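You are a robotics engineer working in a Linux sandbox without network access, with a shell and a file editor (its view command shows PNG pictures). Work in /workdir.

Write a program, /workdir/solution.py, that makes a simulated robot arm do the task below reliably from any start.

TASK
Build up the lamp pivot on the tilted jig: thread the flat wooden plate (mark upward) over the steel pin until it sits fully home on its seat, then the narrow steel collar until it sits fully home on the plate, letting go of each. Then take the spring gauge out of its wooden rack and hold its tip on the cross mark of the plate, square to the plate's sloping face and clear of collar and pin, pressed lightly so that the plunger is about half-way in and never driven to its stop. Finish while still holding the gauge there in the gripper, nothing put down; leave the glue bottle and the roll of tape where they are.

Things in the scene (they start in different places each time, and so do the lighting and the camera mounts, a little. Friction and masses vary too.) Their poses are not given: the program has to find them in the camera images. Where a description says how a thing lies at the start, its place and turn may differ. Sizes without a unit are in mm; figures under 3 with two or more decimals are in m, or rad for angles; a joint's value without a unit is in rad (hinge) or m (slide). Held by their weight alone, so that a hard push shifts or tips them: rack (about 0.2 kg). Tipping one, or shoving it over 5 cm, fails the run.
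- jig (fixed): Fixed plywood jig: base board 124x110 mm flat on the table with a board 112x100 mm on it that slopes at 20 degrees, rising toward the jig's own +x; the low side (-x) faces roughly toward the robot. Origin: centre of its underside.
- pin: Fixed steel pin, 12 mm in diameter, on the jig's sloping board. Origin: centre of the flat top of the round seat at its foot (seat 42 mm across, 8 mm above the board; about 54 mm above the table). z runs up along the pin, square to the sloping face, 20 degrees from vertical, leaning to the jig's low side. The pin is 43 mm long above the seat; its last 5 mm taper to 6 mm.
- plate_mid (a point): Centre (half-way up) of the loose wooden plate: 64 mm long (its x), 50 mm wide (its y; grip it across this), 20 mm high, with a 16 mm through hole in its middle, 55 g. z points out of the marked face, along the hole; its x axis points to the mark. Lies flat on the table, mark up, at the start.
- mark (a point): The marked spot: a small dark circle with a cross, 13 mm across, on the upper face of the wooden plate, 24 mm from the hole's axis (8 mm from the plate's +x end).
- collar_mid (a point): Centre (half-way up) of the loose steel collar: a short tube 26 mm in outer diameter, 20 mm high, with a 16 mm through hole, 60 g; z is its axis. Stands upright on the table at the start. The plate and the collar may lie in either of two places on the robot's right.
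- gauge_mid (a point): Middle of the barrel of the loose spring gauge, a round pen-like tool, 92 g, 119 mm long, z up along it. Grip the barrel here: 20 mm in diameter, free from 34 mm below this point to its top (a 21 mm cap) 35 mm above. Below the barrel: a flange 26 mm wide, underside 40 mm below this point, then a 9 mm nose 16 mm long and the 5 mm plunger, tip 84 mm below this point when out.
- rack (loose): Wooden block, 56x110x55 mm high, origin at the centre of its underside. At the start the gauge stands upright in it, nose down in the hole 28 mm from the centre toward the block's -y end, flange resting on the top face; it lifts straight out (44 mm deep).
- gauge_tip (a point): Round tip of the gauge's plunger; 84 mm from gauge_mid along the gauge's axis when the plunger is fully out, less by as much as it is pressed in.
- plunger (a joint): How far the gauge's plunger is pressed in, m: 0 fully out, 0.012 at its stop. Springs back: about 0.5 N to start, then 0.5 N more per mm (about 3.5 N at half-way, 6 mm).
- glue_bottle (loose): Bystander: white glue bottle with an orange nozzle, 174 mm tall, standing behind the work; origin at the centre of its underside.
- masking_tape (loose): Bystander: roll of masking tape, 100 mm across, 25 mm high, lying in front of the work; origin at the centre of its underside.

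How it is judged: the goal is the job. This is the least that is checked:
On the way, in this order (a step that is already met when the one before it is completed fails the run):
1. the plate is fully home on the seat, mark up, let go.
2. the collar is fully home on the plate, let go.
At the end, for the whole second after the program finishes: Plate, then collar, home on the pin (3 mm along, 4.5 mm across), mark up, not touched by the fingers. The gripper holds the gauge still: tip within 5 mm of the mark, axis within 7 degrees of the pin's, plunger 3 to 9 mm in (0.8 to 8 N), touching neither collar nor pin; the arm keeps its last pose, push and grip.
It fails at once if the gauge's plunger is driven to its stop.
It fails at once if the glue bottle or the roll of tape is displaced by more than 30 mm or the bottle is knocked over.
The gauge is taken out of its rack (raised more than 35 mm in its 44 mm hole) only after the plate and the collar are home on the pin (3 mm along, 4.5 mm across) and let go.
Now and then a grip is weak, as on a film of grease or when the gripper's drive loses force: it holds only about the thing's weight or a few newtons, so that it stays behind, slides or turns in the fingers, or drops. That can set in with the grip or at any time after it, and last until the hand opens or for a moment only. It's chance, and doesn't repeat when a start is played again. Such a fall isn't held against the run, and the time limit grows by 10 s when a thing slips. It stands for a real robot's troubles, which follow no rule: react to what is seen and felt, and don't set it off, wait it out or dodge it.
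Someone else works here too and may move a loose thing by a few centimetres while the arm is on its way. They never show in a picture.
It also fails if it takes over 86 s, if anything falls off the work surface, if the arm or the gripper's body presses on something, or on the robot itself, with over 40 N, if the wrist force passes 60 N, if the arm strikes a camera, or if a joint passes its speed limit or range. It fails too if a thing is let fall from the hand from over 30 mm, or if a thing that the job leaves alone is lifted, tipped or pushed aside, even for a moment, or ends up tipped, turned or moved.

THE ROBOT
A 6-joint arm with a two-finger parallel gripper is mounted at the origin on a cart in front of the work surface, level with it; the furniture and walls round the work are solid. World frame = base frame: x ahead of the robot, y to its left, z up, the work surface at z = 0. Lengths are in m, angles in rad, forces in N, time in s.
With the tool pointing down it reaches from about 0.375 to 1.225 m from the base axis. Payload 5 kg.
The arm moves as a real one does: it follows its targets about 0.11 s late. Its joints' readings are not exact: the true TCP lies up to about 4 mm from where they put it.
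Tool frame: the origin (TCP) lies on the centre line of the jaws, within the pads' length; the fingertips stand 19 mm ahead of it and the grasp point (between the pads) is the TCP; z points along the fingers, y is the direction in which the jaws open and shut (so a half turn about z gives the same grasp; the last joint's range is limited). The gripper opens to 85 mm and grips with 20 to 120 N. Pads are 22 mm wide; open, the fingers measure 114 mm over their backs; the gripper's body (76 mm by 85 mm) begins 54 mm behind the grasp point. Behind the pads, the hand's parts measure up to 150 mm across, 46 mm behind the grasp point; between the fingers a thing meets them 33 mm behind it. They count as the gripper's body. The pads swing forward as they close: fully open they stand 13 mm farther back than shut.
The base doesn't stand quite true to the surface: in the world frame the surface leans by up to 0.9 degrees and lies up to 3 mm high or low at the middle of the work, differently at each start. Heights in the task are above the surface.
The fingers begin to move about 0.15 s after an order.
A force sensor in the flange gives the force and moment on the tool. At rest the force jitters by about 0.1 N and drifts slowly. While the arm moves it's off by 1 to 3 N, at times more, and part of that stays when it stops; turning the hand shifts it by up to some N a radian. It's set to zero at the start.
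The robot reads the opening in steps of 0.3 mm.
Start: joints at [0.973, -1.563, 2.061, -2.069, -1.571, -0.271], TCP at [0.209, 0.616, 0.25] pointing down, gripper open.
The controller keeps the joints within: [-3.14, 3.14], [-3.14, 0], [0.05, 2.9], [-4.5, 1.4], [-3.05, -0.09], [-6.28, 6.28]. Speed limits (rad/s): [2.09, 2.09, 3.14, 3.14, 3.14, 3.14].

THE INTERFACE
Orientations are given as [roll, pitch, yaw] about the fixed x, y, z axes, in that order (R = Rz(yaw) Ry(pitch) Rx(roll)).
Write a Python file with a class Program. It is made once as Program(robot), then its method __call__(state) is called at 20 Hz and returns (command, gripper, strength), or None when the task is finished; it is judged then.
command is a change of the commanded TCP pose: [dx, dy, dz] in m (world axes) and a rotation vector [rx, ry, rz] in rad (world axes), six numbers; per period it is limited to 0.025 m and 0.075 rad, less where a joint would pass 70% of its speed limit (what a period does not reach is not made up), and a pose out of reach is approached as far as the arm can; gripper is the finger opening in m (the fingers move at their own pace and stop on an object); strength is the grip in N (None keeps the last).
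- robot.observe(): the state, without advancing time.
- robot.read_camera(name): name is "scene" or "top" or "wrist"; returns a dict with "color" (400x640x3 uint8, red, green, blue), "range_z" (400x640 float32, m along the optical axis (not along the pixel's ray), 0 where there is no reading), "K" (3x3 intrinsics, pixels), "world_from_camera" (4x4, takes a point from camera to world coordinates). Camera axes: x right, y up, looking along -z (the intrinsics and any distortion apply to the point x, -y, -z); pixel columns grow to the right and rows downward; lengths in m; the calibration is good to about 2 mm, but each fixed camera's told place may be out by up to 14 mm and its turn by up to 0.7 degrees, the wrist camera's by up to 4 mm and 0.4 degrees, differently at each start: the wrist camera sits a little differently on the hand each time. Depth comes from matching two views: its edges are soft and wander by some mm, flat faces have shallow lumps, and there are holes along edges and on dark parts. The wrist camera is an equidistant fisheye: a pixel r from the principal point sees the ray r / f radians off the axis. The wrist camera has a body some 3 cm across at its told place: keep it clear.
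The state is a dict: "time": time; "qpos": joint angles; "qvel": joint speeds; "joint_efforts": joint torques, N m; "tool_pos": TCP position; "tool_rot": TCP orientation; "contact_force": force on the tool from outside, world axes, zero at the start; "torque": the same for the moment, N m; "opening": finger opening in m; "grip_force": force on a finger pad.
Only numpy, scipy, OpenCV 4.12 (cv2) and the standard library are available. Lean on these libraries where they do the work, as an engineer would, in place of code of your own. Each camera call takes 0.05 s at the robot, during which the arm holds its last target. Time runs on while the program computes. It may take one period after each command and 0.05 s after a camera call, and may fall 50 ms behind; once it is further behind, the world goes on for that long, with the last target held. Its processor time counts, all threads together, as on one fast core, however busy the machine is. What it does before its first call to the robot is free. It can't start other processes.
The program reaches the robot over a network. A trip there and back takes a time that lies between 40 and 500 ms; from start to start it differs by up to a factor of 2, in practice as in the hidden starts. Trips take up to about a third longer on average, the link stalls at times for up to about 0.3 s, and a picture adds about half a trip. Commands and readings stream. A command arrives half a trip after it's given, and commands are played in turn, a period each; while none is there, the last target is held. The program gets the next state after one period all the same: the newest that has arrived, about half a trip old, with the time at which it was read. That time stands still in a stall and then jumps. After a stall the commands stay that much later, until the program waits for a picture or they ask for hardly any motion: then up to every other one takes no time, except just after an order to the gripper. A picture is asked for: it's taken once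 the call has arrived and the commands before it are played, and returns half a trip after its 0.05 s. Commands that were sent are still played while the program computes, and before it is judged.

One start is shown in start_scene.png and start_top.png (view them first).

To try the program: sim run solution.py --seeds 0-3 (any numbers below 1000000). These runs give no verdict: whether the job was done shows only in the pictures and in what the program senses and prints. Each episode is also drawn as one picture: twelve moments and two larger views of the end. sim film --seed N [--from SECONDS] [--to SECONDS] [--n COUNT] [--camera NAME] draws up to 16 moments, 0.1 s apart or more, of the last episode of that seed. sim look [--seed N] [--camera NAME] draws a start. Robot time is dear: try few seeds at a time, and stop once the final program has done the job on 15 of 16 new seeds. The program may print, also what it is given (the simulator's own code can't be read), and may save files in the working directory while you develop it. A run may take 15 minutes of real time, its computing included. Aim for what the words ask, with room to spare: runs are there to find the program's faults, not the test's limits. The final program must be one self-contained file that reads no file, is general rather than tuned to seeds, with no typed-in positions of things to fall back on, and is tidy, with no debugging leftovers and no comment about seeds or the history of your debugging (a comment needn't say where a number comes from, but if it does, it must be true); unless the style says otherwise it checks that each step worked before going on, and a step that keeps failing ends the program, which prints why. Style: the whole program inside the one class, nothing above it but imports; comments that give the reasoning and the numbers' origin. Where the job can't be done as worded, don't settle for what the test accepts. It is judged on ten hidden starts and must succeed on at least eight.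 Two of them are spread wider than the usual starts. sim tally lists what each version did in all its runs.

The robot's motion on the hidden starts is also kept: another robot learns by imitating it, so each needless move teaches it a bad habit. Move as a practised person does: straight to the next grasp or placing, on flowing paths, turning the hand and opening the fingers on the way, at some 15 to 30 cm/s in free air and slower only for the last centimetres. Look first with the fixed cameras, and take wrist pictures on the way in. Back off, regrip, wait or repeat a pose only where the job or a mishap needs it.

View /workdir/start_scene.png

View /workdir/start_top.png

```bash
cd /workdir; ls -la; sim --help; sim run --help; sim film --help; sim look --help; nproc; python3 -V; python3 -c "import matplotlib"
```

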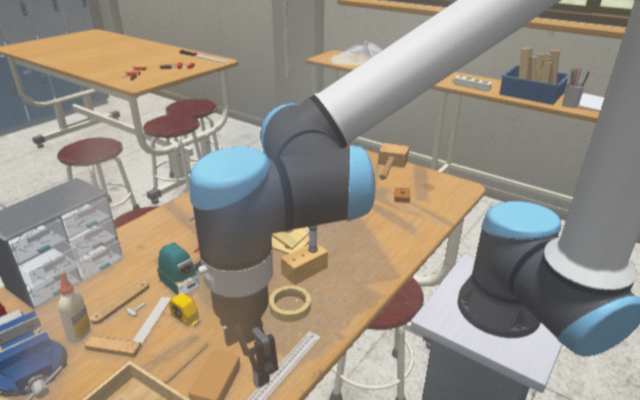

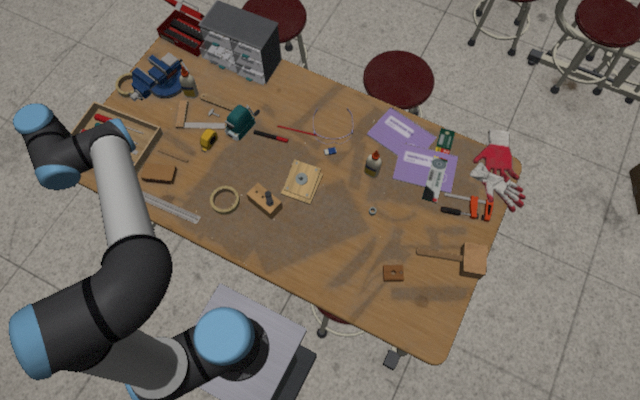

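```text
total 808
drwxr-xr-x  3 agent agent   4096 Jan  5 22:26 .
drwxr-xr-x 23 root  root    4096 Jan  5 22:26 ..
drwxr-xr-x  2 agent agent   4096 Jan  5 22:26 pics
-rw-r--r--  1 agent agent 391551 Jan  1  1970 start_scene.png
-rw-r--r--  1 agent agent 421781 Jan  1  1970 start_top.png
usage: sim [-h] {run,look,film,tally} ...

positional arguments:
  {run,look,film,tally}

options:
  -h, --help            show this help message and exit
usage: sim run [-h] [--seeds SEEDS] [--film] program

positional arguments:
  program

options:
  -h, --help     show this help message and exit
  --seeds SEEDS
  --film
usage: sim film [-h] [--seed SEED] [--from START] [--to STOP] [--n N]
                [--camera CAMERA]

options:
  -h, --help       show this help message and exit
  --seed SEED
  --from START
  --to STOP
  --n N
  --camera CAMERA
usage: sim look [-h] [--seed SEED] [--camera CAMERA]

options:
  -h, --help       show this help message and exit
  --seed SEED
  --camera CAMERA
4
Python 3.13.15
Traceback (most recent call last):
  File "<string>", line 1, in <module>
    import matplotlib
ModuleNotFoundError: No module named 'matplotlib'
```

```bash
cd /workdir; mkdir -p d; cat > probe0.py <<'E'
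import numpy as np, pickle, time, os
class Program:
    def __init__(s, robot):
        s.r=robot
    def __call__(s, st):
        print(st)
        o={'st':st}
        for c in ('top','scene','wrist'):
            o[c]=s.r.read_camera(c); print(c, s.r.observe()['time'], o[c].keys()); 
        for c in ('top','scene','wrist'): print(o[c]['K'],o[c]['world_from_camera'])
        pickle.dump(o,open('d/start_%d.pkl'%time.time_ns(),'wb'))
        return None
E
time sim run probe0.py --seeds 0-7 | head -120; ls -la d pics; sim tally
```

```text
seed 0: ran (2.21 s)
  peaks (forces smoothed over 0.04 s; joint_speed as a share of its limit): {'wrist_N': 0.04, 'joint_speed': 0.0}
  printed:
    {'time': 0.0, 'qpos': array([ 0.97299445, -1.56330297,  2.06121045, -2.06879796, -1.57080051,
           -0.27101432]), 'qvel': array([ 6.07138258e-04, -8.72662530e-05, -9.90065637e-04, -3.66332310e-04,
           -7.52229111e-04, -2.64032035e-04]), 'joint_efforts': array([ 6.22773504e-03, -4.26528411e+01, -4.13068431e+01, -4.11975984e+00,
           -1.86333285e-02,  2.18077205e-03]), 'tool_pos': array([0.20866995, 0.61560698, 0.25034126]), 'tool_rot': array([ 3.14156342e+00, -8.95859287e-05,  1.24400877e+00]), 'contact_force': array([0., 0., 0.]), 'torque': array([-3.11766288e-05, -4.38665128e-04,  2.65353098e-04]), 'grip_force': 0.0, 'opening': 0.085408}
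    top 0.2 dict_keys(['color', 'range_z', 'K', 'world_from_camera'])
    scene 0.5417 dict_keys(['color', 'range_z', 'K', 'world_from_camera'])
    wrist 0.8417 dict_keys(['color', 'range_z', 'K', 'world_from_camera'])
    [[520.31195572   0.         326.15913161]
     [  0.         520.31195572 193.04514632]
     [  0.           0.           1.        ]] [[ 0.45267234  0.81065293 -0.37138872 -0.05591892]
     [-0.89164662  0.40809089 -0.19603096 -0.34412671]
     [-0.00735272  0.41988529  0.9075474   1.63628164]
     [ 0.          0.          0.          1.        ]]
    [[487.20990983   0.         316.50883631]
     [  0.         487.20990983 198.09639604]
     [  0.           0.           1.        ]] [[-0.82587932  0.28170984 -0.48842903 -0.1653904 ]
     [-0.56322232 -0.4529317   0.69111033  0.94476055]
     [-0.02653241  0.84586786  0.5327322   0.83637865]
     [ 0.          0.          0.          1.        ]]
    [[309.70691629   0.         319.31148387]
     [  0.         309.70691629 192.83563421]
     [  0.           0.           1.        ]] [[ 9.47140927e-01  3.09640051e-01  8.39470256e-02  2.44126032e-01]
     [-3.20817793e-01  9.14066411e-01  2.48109935e-01  6.74057189e-01]
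     [ 9.16166393e-05 -2.61926774e-01  9.65087746e-01  3.74621857e-01]
     [ 0.00000000e+00  0.00000000e+00  0.00000000e+00  1.00000000e+00]]
seed 1: ran (1.99 s)
  peaks (forces smoothed over 0.04 s; joint_speed as a share of its limit): {'wrist_N': 0.03, 'joint_speed': 0.0}
  printed:
    {'time': 0.0, 'qpos': array([ 0.97300124, -1.56329679,  2.06120106, -2.06880459, -1.57079872,
           -0.27099668]), 'qvel': array([-2.18567084e-04,  4.34266188e-05, -6.29672097e-04, -1.68864723e-04,
            7.93324547e-04,  7.01771549e-04]), 'joint_efforts': array([-6.81847532e-01, -4.15807167e+01, -4.16255371e+01, -4.14819636e+00,
           -2.25023703e-02,  4.93624988e-03]), 'tool_pos': array([0.2086695 , 0.61561474, 0.25034403]), 'tool_rot': array([ 3.14156250e+00, -9.95576729e-05,  1.24399792e+00]), 'contact_force': array([0., 0., 0.]), 'torque': array([0.00508438, 0.00338939, 0.00191585]), 'grip_force': 0.0, 'opening': 0.085408}
    top 0.175 dict_keys(['color', 'range_z', 'K', 'world_from_camera'])
    scene 0.4 dict_keys(['color', 'range_z', 'K', 'world_from_camera'])
    wrist 0.6333 dict_keys(['color', 'range_z', 'K', 'world_from_camera'])
    [[520.31195572   0.         326.15913161]
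     [  0.         520.31195572 193.04514632]
     [  0.           0.           1.        ]] [[ 0.44566475  0.82709281 -0.34249147 -0.04622885]
     [-0.89493208  0.40227672 -0.19305444 -0.33678825]
     [-0.0218976   0.39254416  0.91947244  1.63305169]
     [ 0.          0.          0.          1.        ]]
    [[487.20990983   0.         316.50883631]
     [  0.         487.20990983 198.09639604]
     [  0.           0.           1.        ]] [[-0.80176615  0.31921573 -0.50524486 -0.13573897]
     [-0.59762944 -0.42374402  0.6806468   0.97310671]
     [ 0.00317868  0.84766876  0.53051632  0.8281931 ]
     [ 0.          0.          0.          1.        ]]
    [[309.70691629   0.         319.31148387]
     [  0.         309.70691629 192.83563421]
     [  0.           0.           1.        ]] [[ 9.47140866e-01  3.09640228e-01  8.39470619e-02  2.44128496e-01]
     [-3.20817973e-01  9.14066294e-01  2.48110133e-01  6.74056047e-01]
     [ 9.16986495e-05 -2.61926973e-01  9.65087692e-01  3.74622500e-01]
     [ 0.00000000e+00  0.00000000e+00  0.00000000e+00  1.00000000e+00]]
seed 2: ran (1.97 s)
  peaks (forces smoothed over 0.04 s; joint_speed as a share of its limit): {'wrist_N': 0.04, 'joint_speed': 0.0}
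  printed:
    {'time': 0.0, 'qpos': array([ 0.97301017, -1.56329648,  2.06120539, -2.06879859, -1.57080601,
           -0.27099124]), 'qvel': array([-0.00010966, -0.00038318,  0.00072588,  0.00029602,  0.00041717,
           -0.0005705 ]), 'joint_efforts': array([ 1.69945910e-01, -4.29127024e+01, -4.12318493e+01, -4.11326871e+00,
           -1.55365829e-02, -3.99953673e-03]), 'tool_pos': array([0.20866341, 0.61561222, 0.25034043]), 'tool_rot': array([ 3.14155833e+00, -8.73607485e-05,  1.24400141e+00]), 'contact_force': array([0., 0., 0.]), 'torque': array([-7.80509750e-05,  7.38649081e-04,  5.57010436e-04]), 'grip_force': 0.0, 'opening': 0.085408}
    top 0.2333 dict_keys(['color', 'range_z', 'K', 'world_from_camera'])
    scene 0.425 dict_keys(['color', 'range_z', 'K', 'world_from_camera'])
    wrist 0.625 dict_keys(['color', 'range_z', 'K', 'world_from_camera'])
    [[520.31195572   0.         326.15913161]
     [  0.         520.31195572 193.04514632]
     [  0.           0.           1.        ]] [[ 0.4370973   0.81934171 -0.37097858 -0.07755941]
     [-0.89913619  0.38780547 -0.2028818  -0.3667547 ]
     [-0.022362    0.42223935  0.90620851  1.65727412]
     [ 0.          0.          0.          1.        ]]
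    [[487.20990983   0.         316.50883631]
     [  0.         487.20990983 198.09639604]
     [  0.           0.           1.        ]] [[-0.80680481  0.30983982 -0.50305595 -0.17502947]
     [-0.59073587 -0.43725257  0.678116    0.94921856]
     [-0.00985517  0.84428045  0.53581097  0.83368898]
     [ 0.          0.          0.          1.        ]]
    [[309.70691629   0.         319.31148387]
     [  0.         309.70691629 192.83563421]
     [  0.           0.           1.        ]] [[ 9.47140909e-01  3.09640105e-01  8.39470287e-02  2.44129216e-01]
     [-3.20817846e-01  9.14066370e-01  2.48110019e-01  6.74056476e-01]
     [ 9.16568272e-05 -2.61926854e-01  9.65087724e-01  3.74622151e-01]
     [ 0.00000000e+00  0.00000000e+00  0.00000000e+00  1.00000000e+00]]
seed 3: ran (2.11 s)
  peaks (forces smoothed over 0.04 s; joint_speed as a share of its limit): {'wrist_N': 0.03, 'joint_speed': 0.0}
  printed:
    {'time': 0.0, 'qpos': array([ 0.9730037 , -1.56329778,  2.06119874, -2.06879937, -1.57078941,
           -0.27100018]), 'qvel': array([-0.00030282,  0.00053847, -0.00047809,  0.00106723, -0.00137531,
           -0.00019526]), 'joint_efforts': array([ 8.00843589e-01, -4.30602964e+01, -4.11881945e+01, -4.10277232e+00,
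            1.46442303e-02, -8.66326896e-04]), 'tool_pos': array([0.20866577, 0.61561648, 0.25034547]), 'tool_rot': array([ 3.14157199e+00, -1.00211348e-04,  1.24400389e+00]), 'contact_force': array([0., 0., 0.]), 'torque': array([-0.00400265,  0.00062692,  0.00305132]), 'grip_force': 0.0, 'opening': 0.085408}
    top 0.2 dict_keys(['color', 'range_z', 'K', 'world_from_camera'])
    scene 0.45 dict_keys(['color', 'range_z', 'K', 'world_from_camera'])
    wrist 0.7417 dict_keys(['color', 'range_z', 'K', 'world_from_camera'])
    [[520.31195572   0.         326.15913161]
     [  0.         520.31195572 193.04514632]
     [  0.           0.           1.        ]] [[ 0.46929846  0.80173004 -0.37011877 -0.08342622]
     [-0.8830348   0.42746781 -0.19370291 -0.35653004]
     [ 0.00291642  0.41773223  0.90856551  1.64306923]
     [ 0.          0.          0.          1.        ]]
    [[487.20990983   0.         316.50883631]
     [  0.         487.20990983 198.09639604]
     [  0.           0.           1.        ]] [[-0.79702705  0.31419384 -0.51578108 -0.17298193]
     [-0.60391735 -0.40665981  0.68550101  0.96776955]
     [ 0.00563276  0.85785198  0.51386598  0.82199429]
     [ 0.          0.          0.          1.        ]]
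    [[309.70691629   0.         319.31148387]
     [  0.         309.70691629 192.83563421]
     [  0.           0.           1.        ]] [[ 9.47140964e-01  3.09639945e-01  8.39469983e-02  2.44126499e-01]
     [-3.20817683e-01  9.14066429e-01  2.48110013e-01  6.74056393e-01]
     [ 9.16376807e-05 -2.61926838e-01  9.65087728e-01  3.74622443e-01]
     [ 0.00000000e+00  0.00000000e+00  0.00000000e+00  1.00000000e+00]]
seed 4: ran (1.86 s)
  peaks (forces smoothed over 0.04 s; joint_speed as a share of its limit): {'wrist_N': 0.03, 'joint_speed': 0.0}
  printed:
    {'time': 0.0, 'qpos': array([ 0.97300268, -1.56329651,  2.06120337, -2.06879394, -1.5707974 ,
           -0.27100056]), 'qvel': array([ 2.43497145e-05,  3.19348002e-04,  3.77886288e-05, -4.34290222e-04,
            9.02581856e-04,  2.38067281e-05]), 'joint_efforts': array([-4.95678843e-01, -4.16316052e+01, -4.16188814e+01, -4.14588684e+00,
           -2.46820763e-02, -2.96678823e-03]), 'tool_pos': array([0.20866599, 0.61561183, 0.25034113]), 'tool_rot': array([ 3.14156733e+00, -8.71482861e-05,  1.24400324e+00]), 'contact_force': array([0., 0., 0.]), 'torque': array([ 0.00071004, -0.00132801,  0.00621443]), 'grip_force': 0.0, 'opening': 0.085408}
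    top 0.15 dict_keys(['color', 'range_z', 'K', 'world_from_camera'])
d:
total 42024
drwxr-xr-x 2 agent agent    4096 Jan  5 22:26 .
drwxr-xr-x 4 agent agent    4096 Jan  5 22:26 ..
-rw-r--r-- 1 agent agent 5377951 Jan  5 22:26 start_1799187989175626292.pkl
-rw-r--r-- 1 agent agent 5377951 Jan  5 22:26 start_1799187989203799292.pkl
-rw-r--r-- 1 agent agent 5377951 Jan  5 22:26 start_1799187989250209346.pkl
-rw-r--r-- 1 agent agent 5377951 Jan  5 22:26 start_1799187989433190316.pkl
-rw-r--r-- 1 agent agent 5377951 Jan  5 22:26 start_1799187994007064958.pkl
-rw-r--r-- 1 agent agent 5377951 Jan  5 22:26 start_1799187994137767661.pkl
-rw-r--r-- 1 agent agent 5377951 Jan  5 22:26 start_1799187994191852410.pkl
-rw-r--r-- 1 agent agent 5377951 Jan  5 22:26 start_1799187994244357748.pkl

pics:
total 8
drwxr-xr-x 2 agent agent 4096 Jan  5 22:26 .
drwxr-xr-x 4 agent agent 4096 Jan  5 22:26 ..
version 1, probe0.py: 8 runs, on seeds 0-7; peak wrist force 0 N, highest fall 0 mm, largest shift of a thing to be left alone 3 mm
The program as it stands hasn't run.

real	0m11.374s
user	0m0.026s
sys	0m0.004s
```

```bash
cd /workdir; cat > v0.py <<'E'
import numpy as np, pickle, glob, cv2
def cloud(c):
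    K=c['K'];z=c['range_z'];v,u=np.mgrid[:400,:640]
    p=np.stack([(u-K[0,2])/K[0,0]*z,-(v-K[1,2])/K[1,1]*z,-z],-1);T=c['world_from_camera']
    return p@T[:3,:3].T+T[:3,3]
ims=[];hs=[]
for f in sorted(glob.glob('d/start_*')):
    o=pickle.load(open(f,'rb'));c=o['top'];P=cloud(c);T=c['world_from_camera'];K=c['K']
    X,Y=np.meshgrid(np.arange(1.05,.3,-.0015),np.arange(.45,-.75,-.0015),indexing='ij')
    q=(np.stack([X,Y,0*X],-1)-T[:3,3])@T[:3,:3]
    u=(K[0,2]+K[0,0]*q[...,0]/-q[...,2]).astype('f');v=(K[1,2]+K[0,0]*q[...,1]/q[...,2]).astype('f')
    im=cv2.remap(c['color'][...,::-1],u,v,cv2.INTER_CUBIC)
    h=cv2.applyColorMap(np.clip((P[...,2]+.02)/.12*255,0,255).astype('u1'),cv2.COLORMAP_TURBO);h[c['range_z']==0]=0
    h=cv2.remap(h,u,v,cv2.INTER_NEAREST)
    for x in np.arange(.4,1.01,.2):
      for y in np.arange(-.6,.41,.2): cv2.drawMarker(im,(int((.45-y)/.0015),int((1.05-x)/.0015)),(255,255,0),0,5)
    ims.append(im);hs.append(h)
for k in range(2):
  cv2.imwrite(f'o{k}.png',np.vstack([np.hstack([a,b]) for a,b in list(zip(ims,hs))[4*k:4*k+4]]))
E
python3 v0.py
```

View /workdir/o0.png

View /workdir/o1.png

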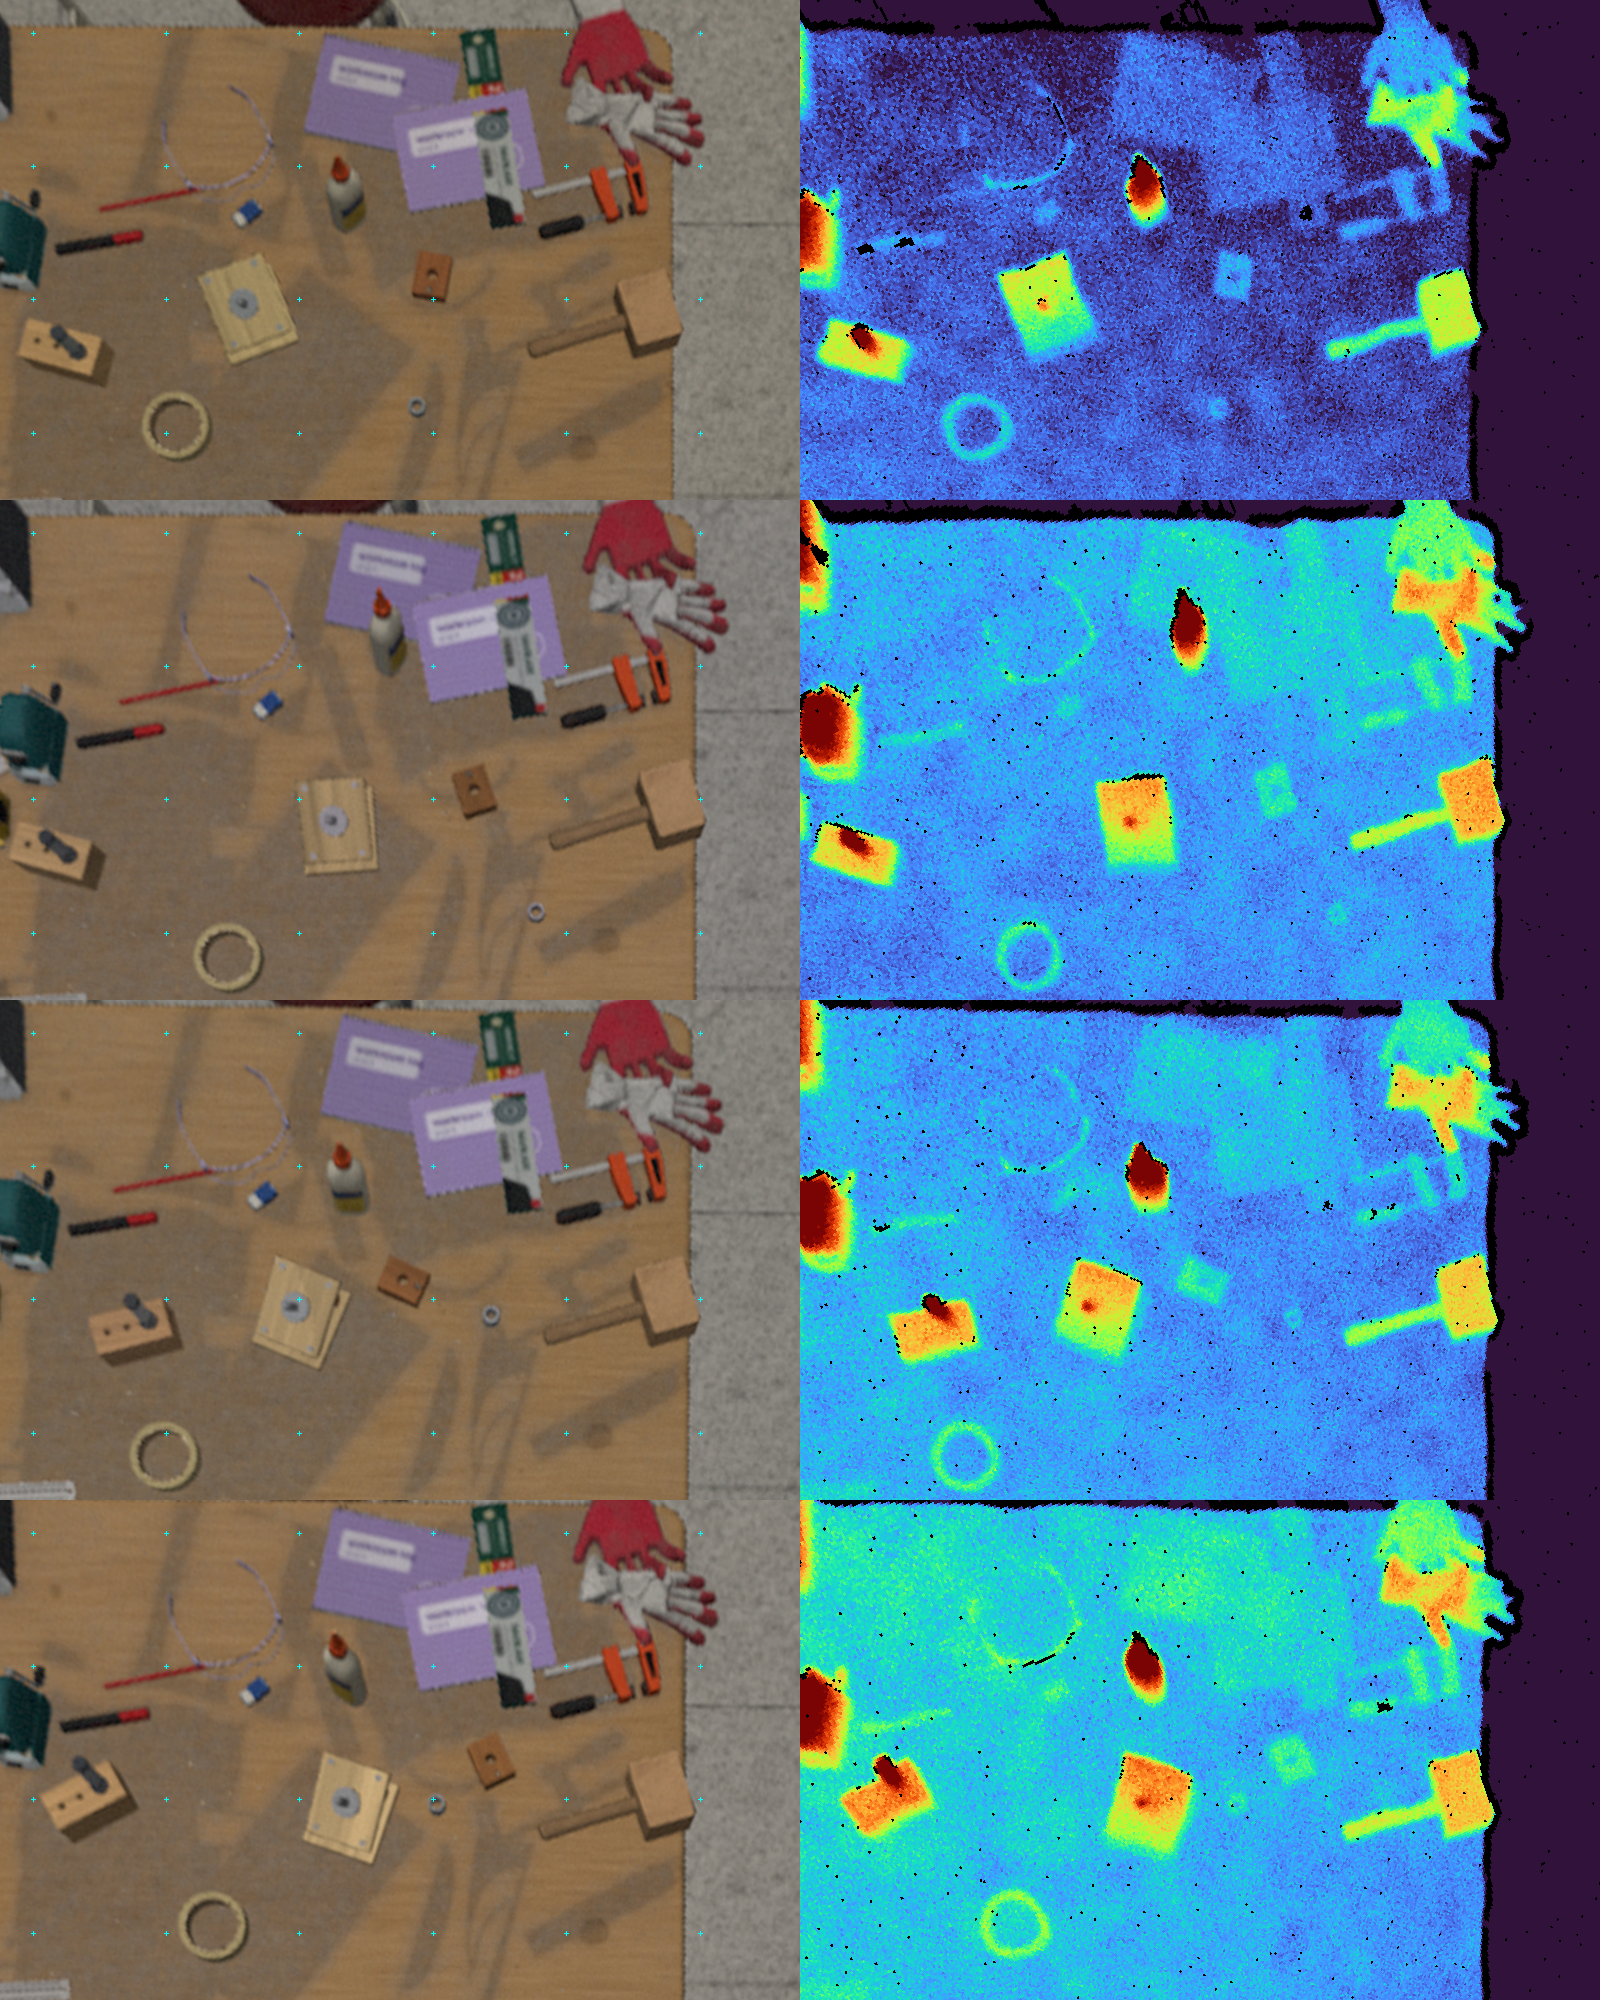

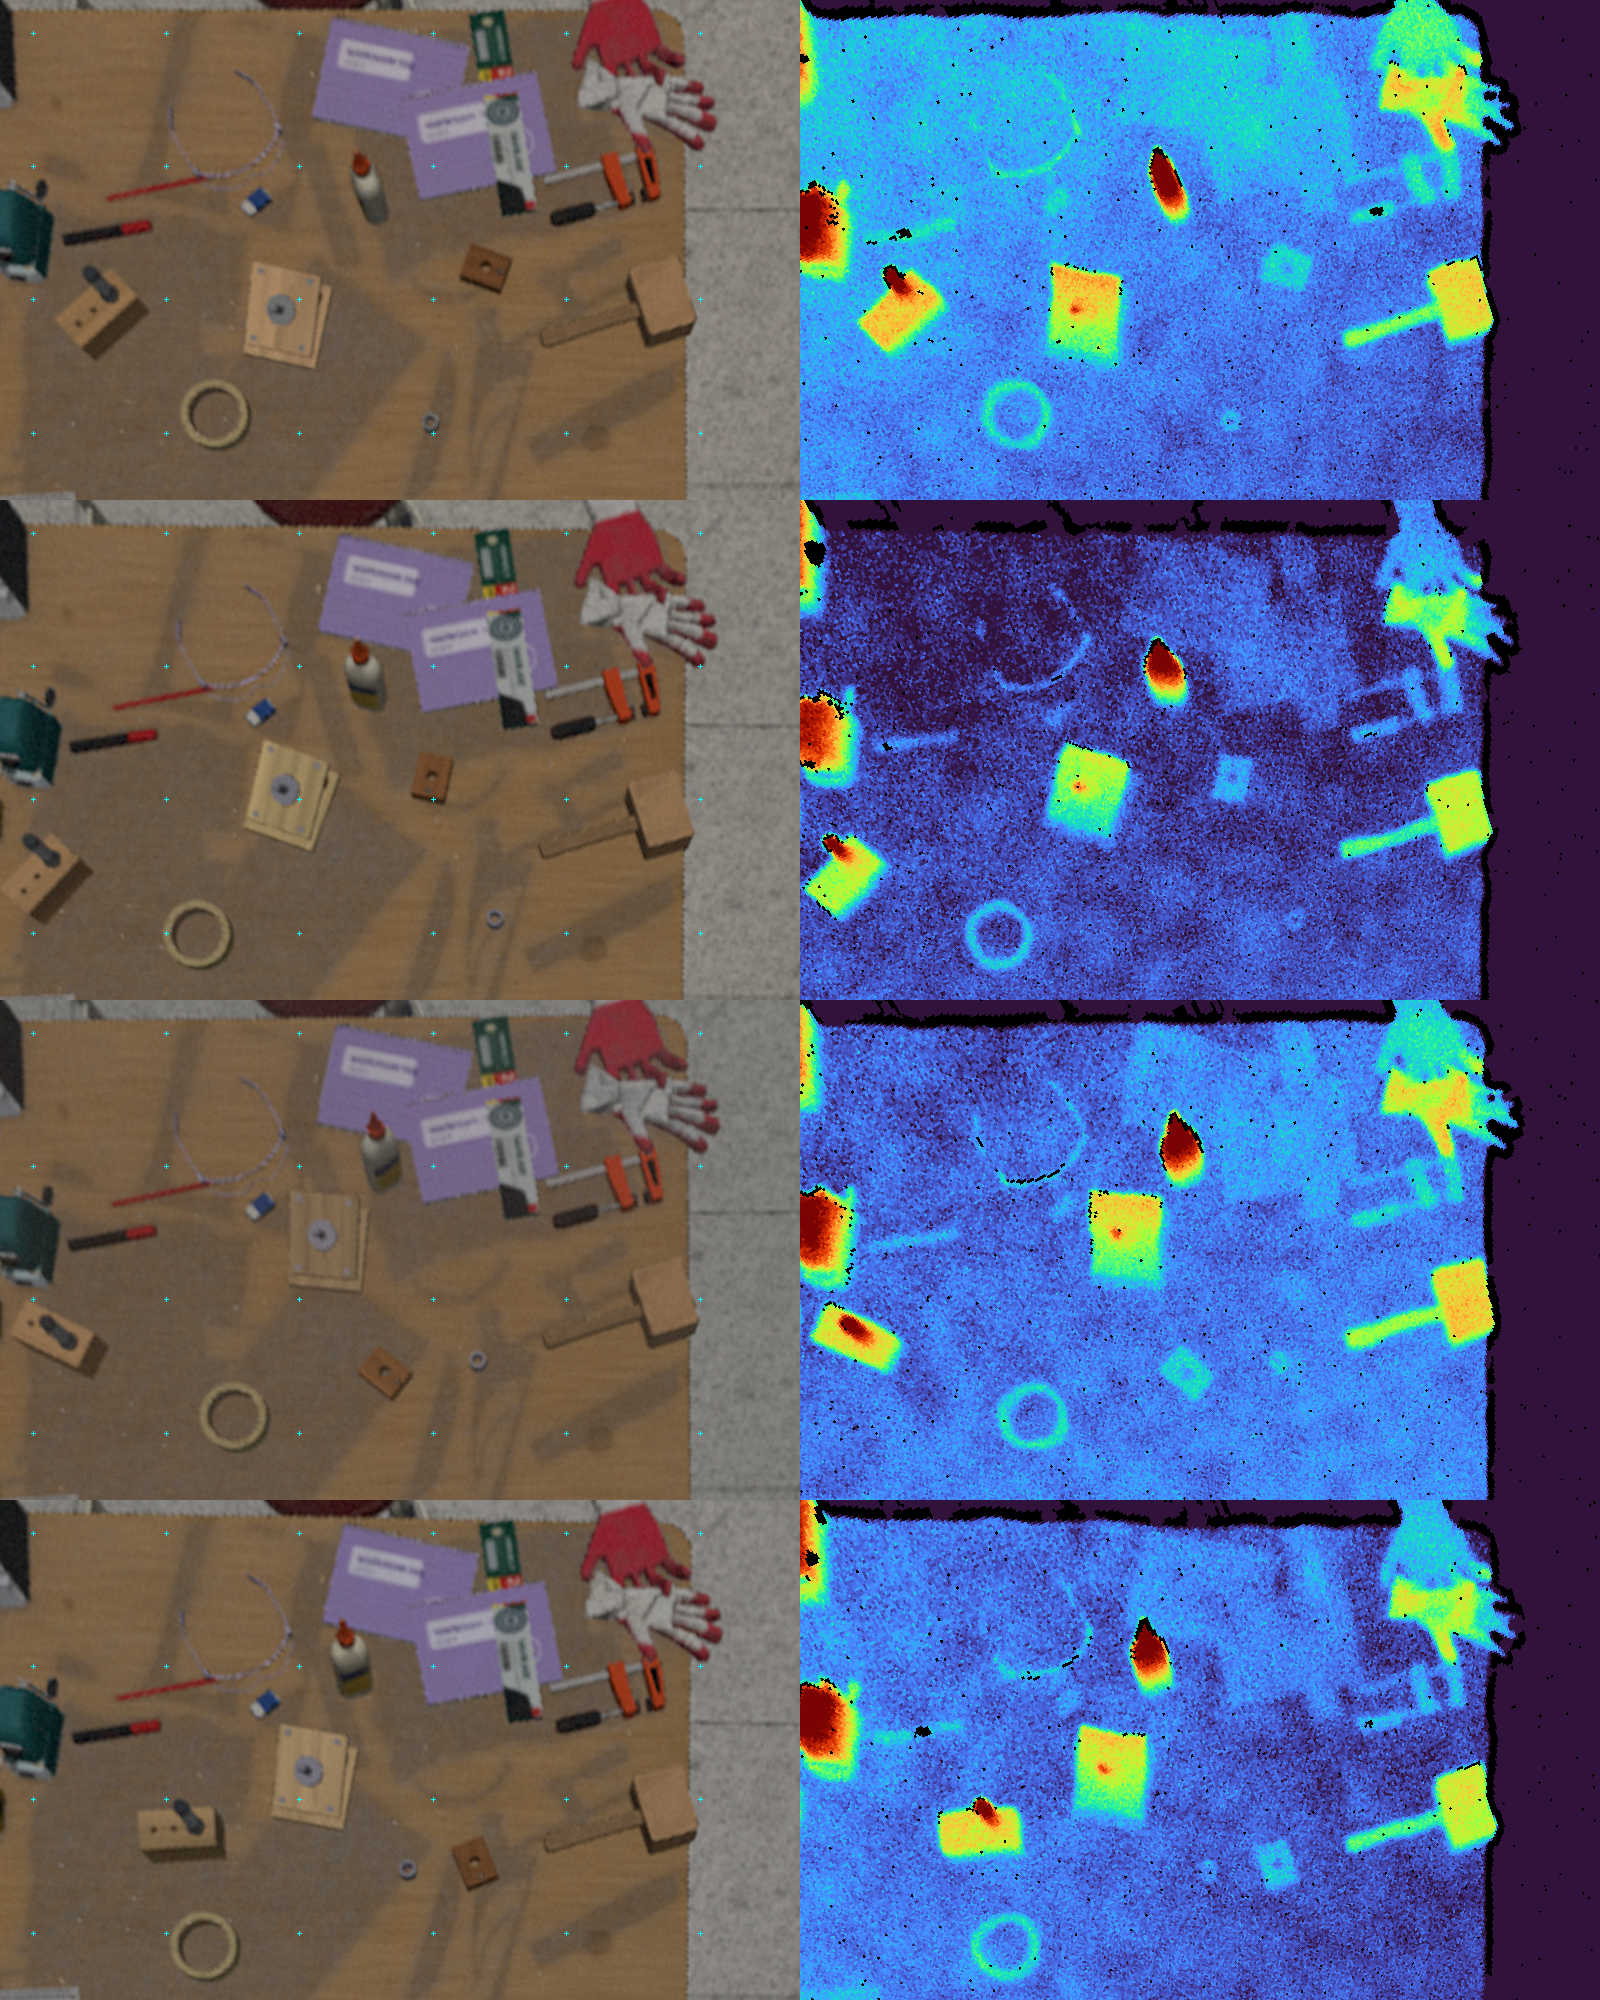

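```bash
cd /workdir; cat > v1.py <<'E'
import numpy as np, pickle, glob, cv2
from scipy.spatial.transform import Rotation as R
np.set_printoptions(precision=4,suppress=True)
o=pickle.load(open(sorted(glob.glob('d/start_*'))[0],'rb'));c=o['wrist'];st=o['st']
Rt=R.from_euler('xyz',st['tool_rot']).as_matrix();T=c['world_from_camera']
print(Rt.T@T[:3,:3],Rt.T@(T[:3,3]-st['tool_pos']))
z=c['range_z'];print(z[z>0].min())
h=cv2.applyColorMap(np.clip(z/.5*255,0,255).astype('u1'),cv2.COLORMAP_TURBO);h[z==0]=0
cv2.imwrite('o0.png',cv2.resize(np.vstack([c['color'][...,::-1],h]),None,fx=2,fy=2))
E
python3 v1.py
```

View /workdir/o0.png

```text
[[ 0.0002  0.9651  0.262 ]
 [ 1.     -0.0002 -0.0001]
 [-0.0001  0.262  -0.9651]] [ 0.0667  0.0148 -0.1243]
0.05000013
```

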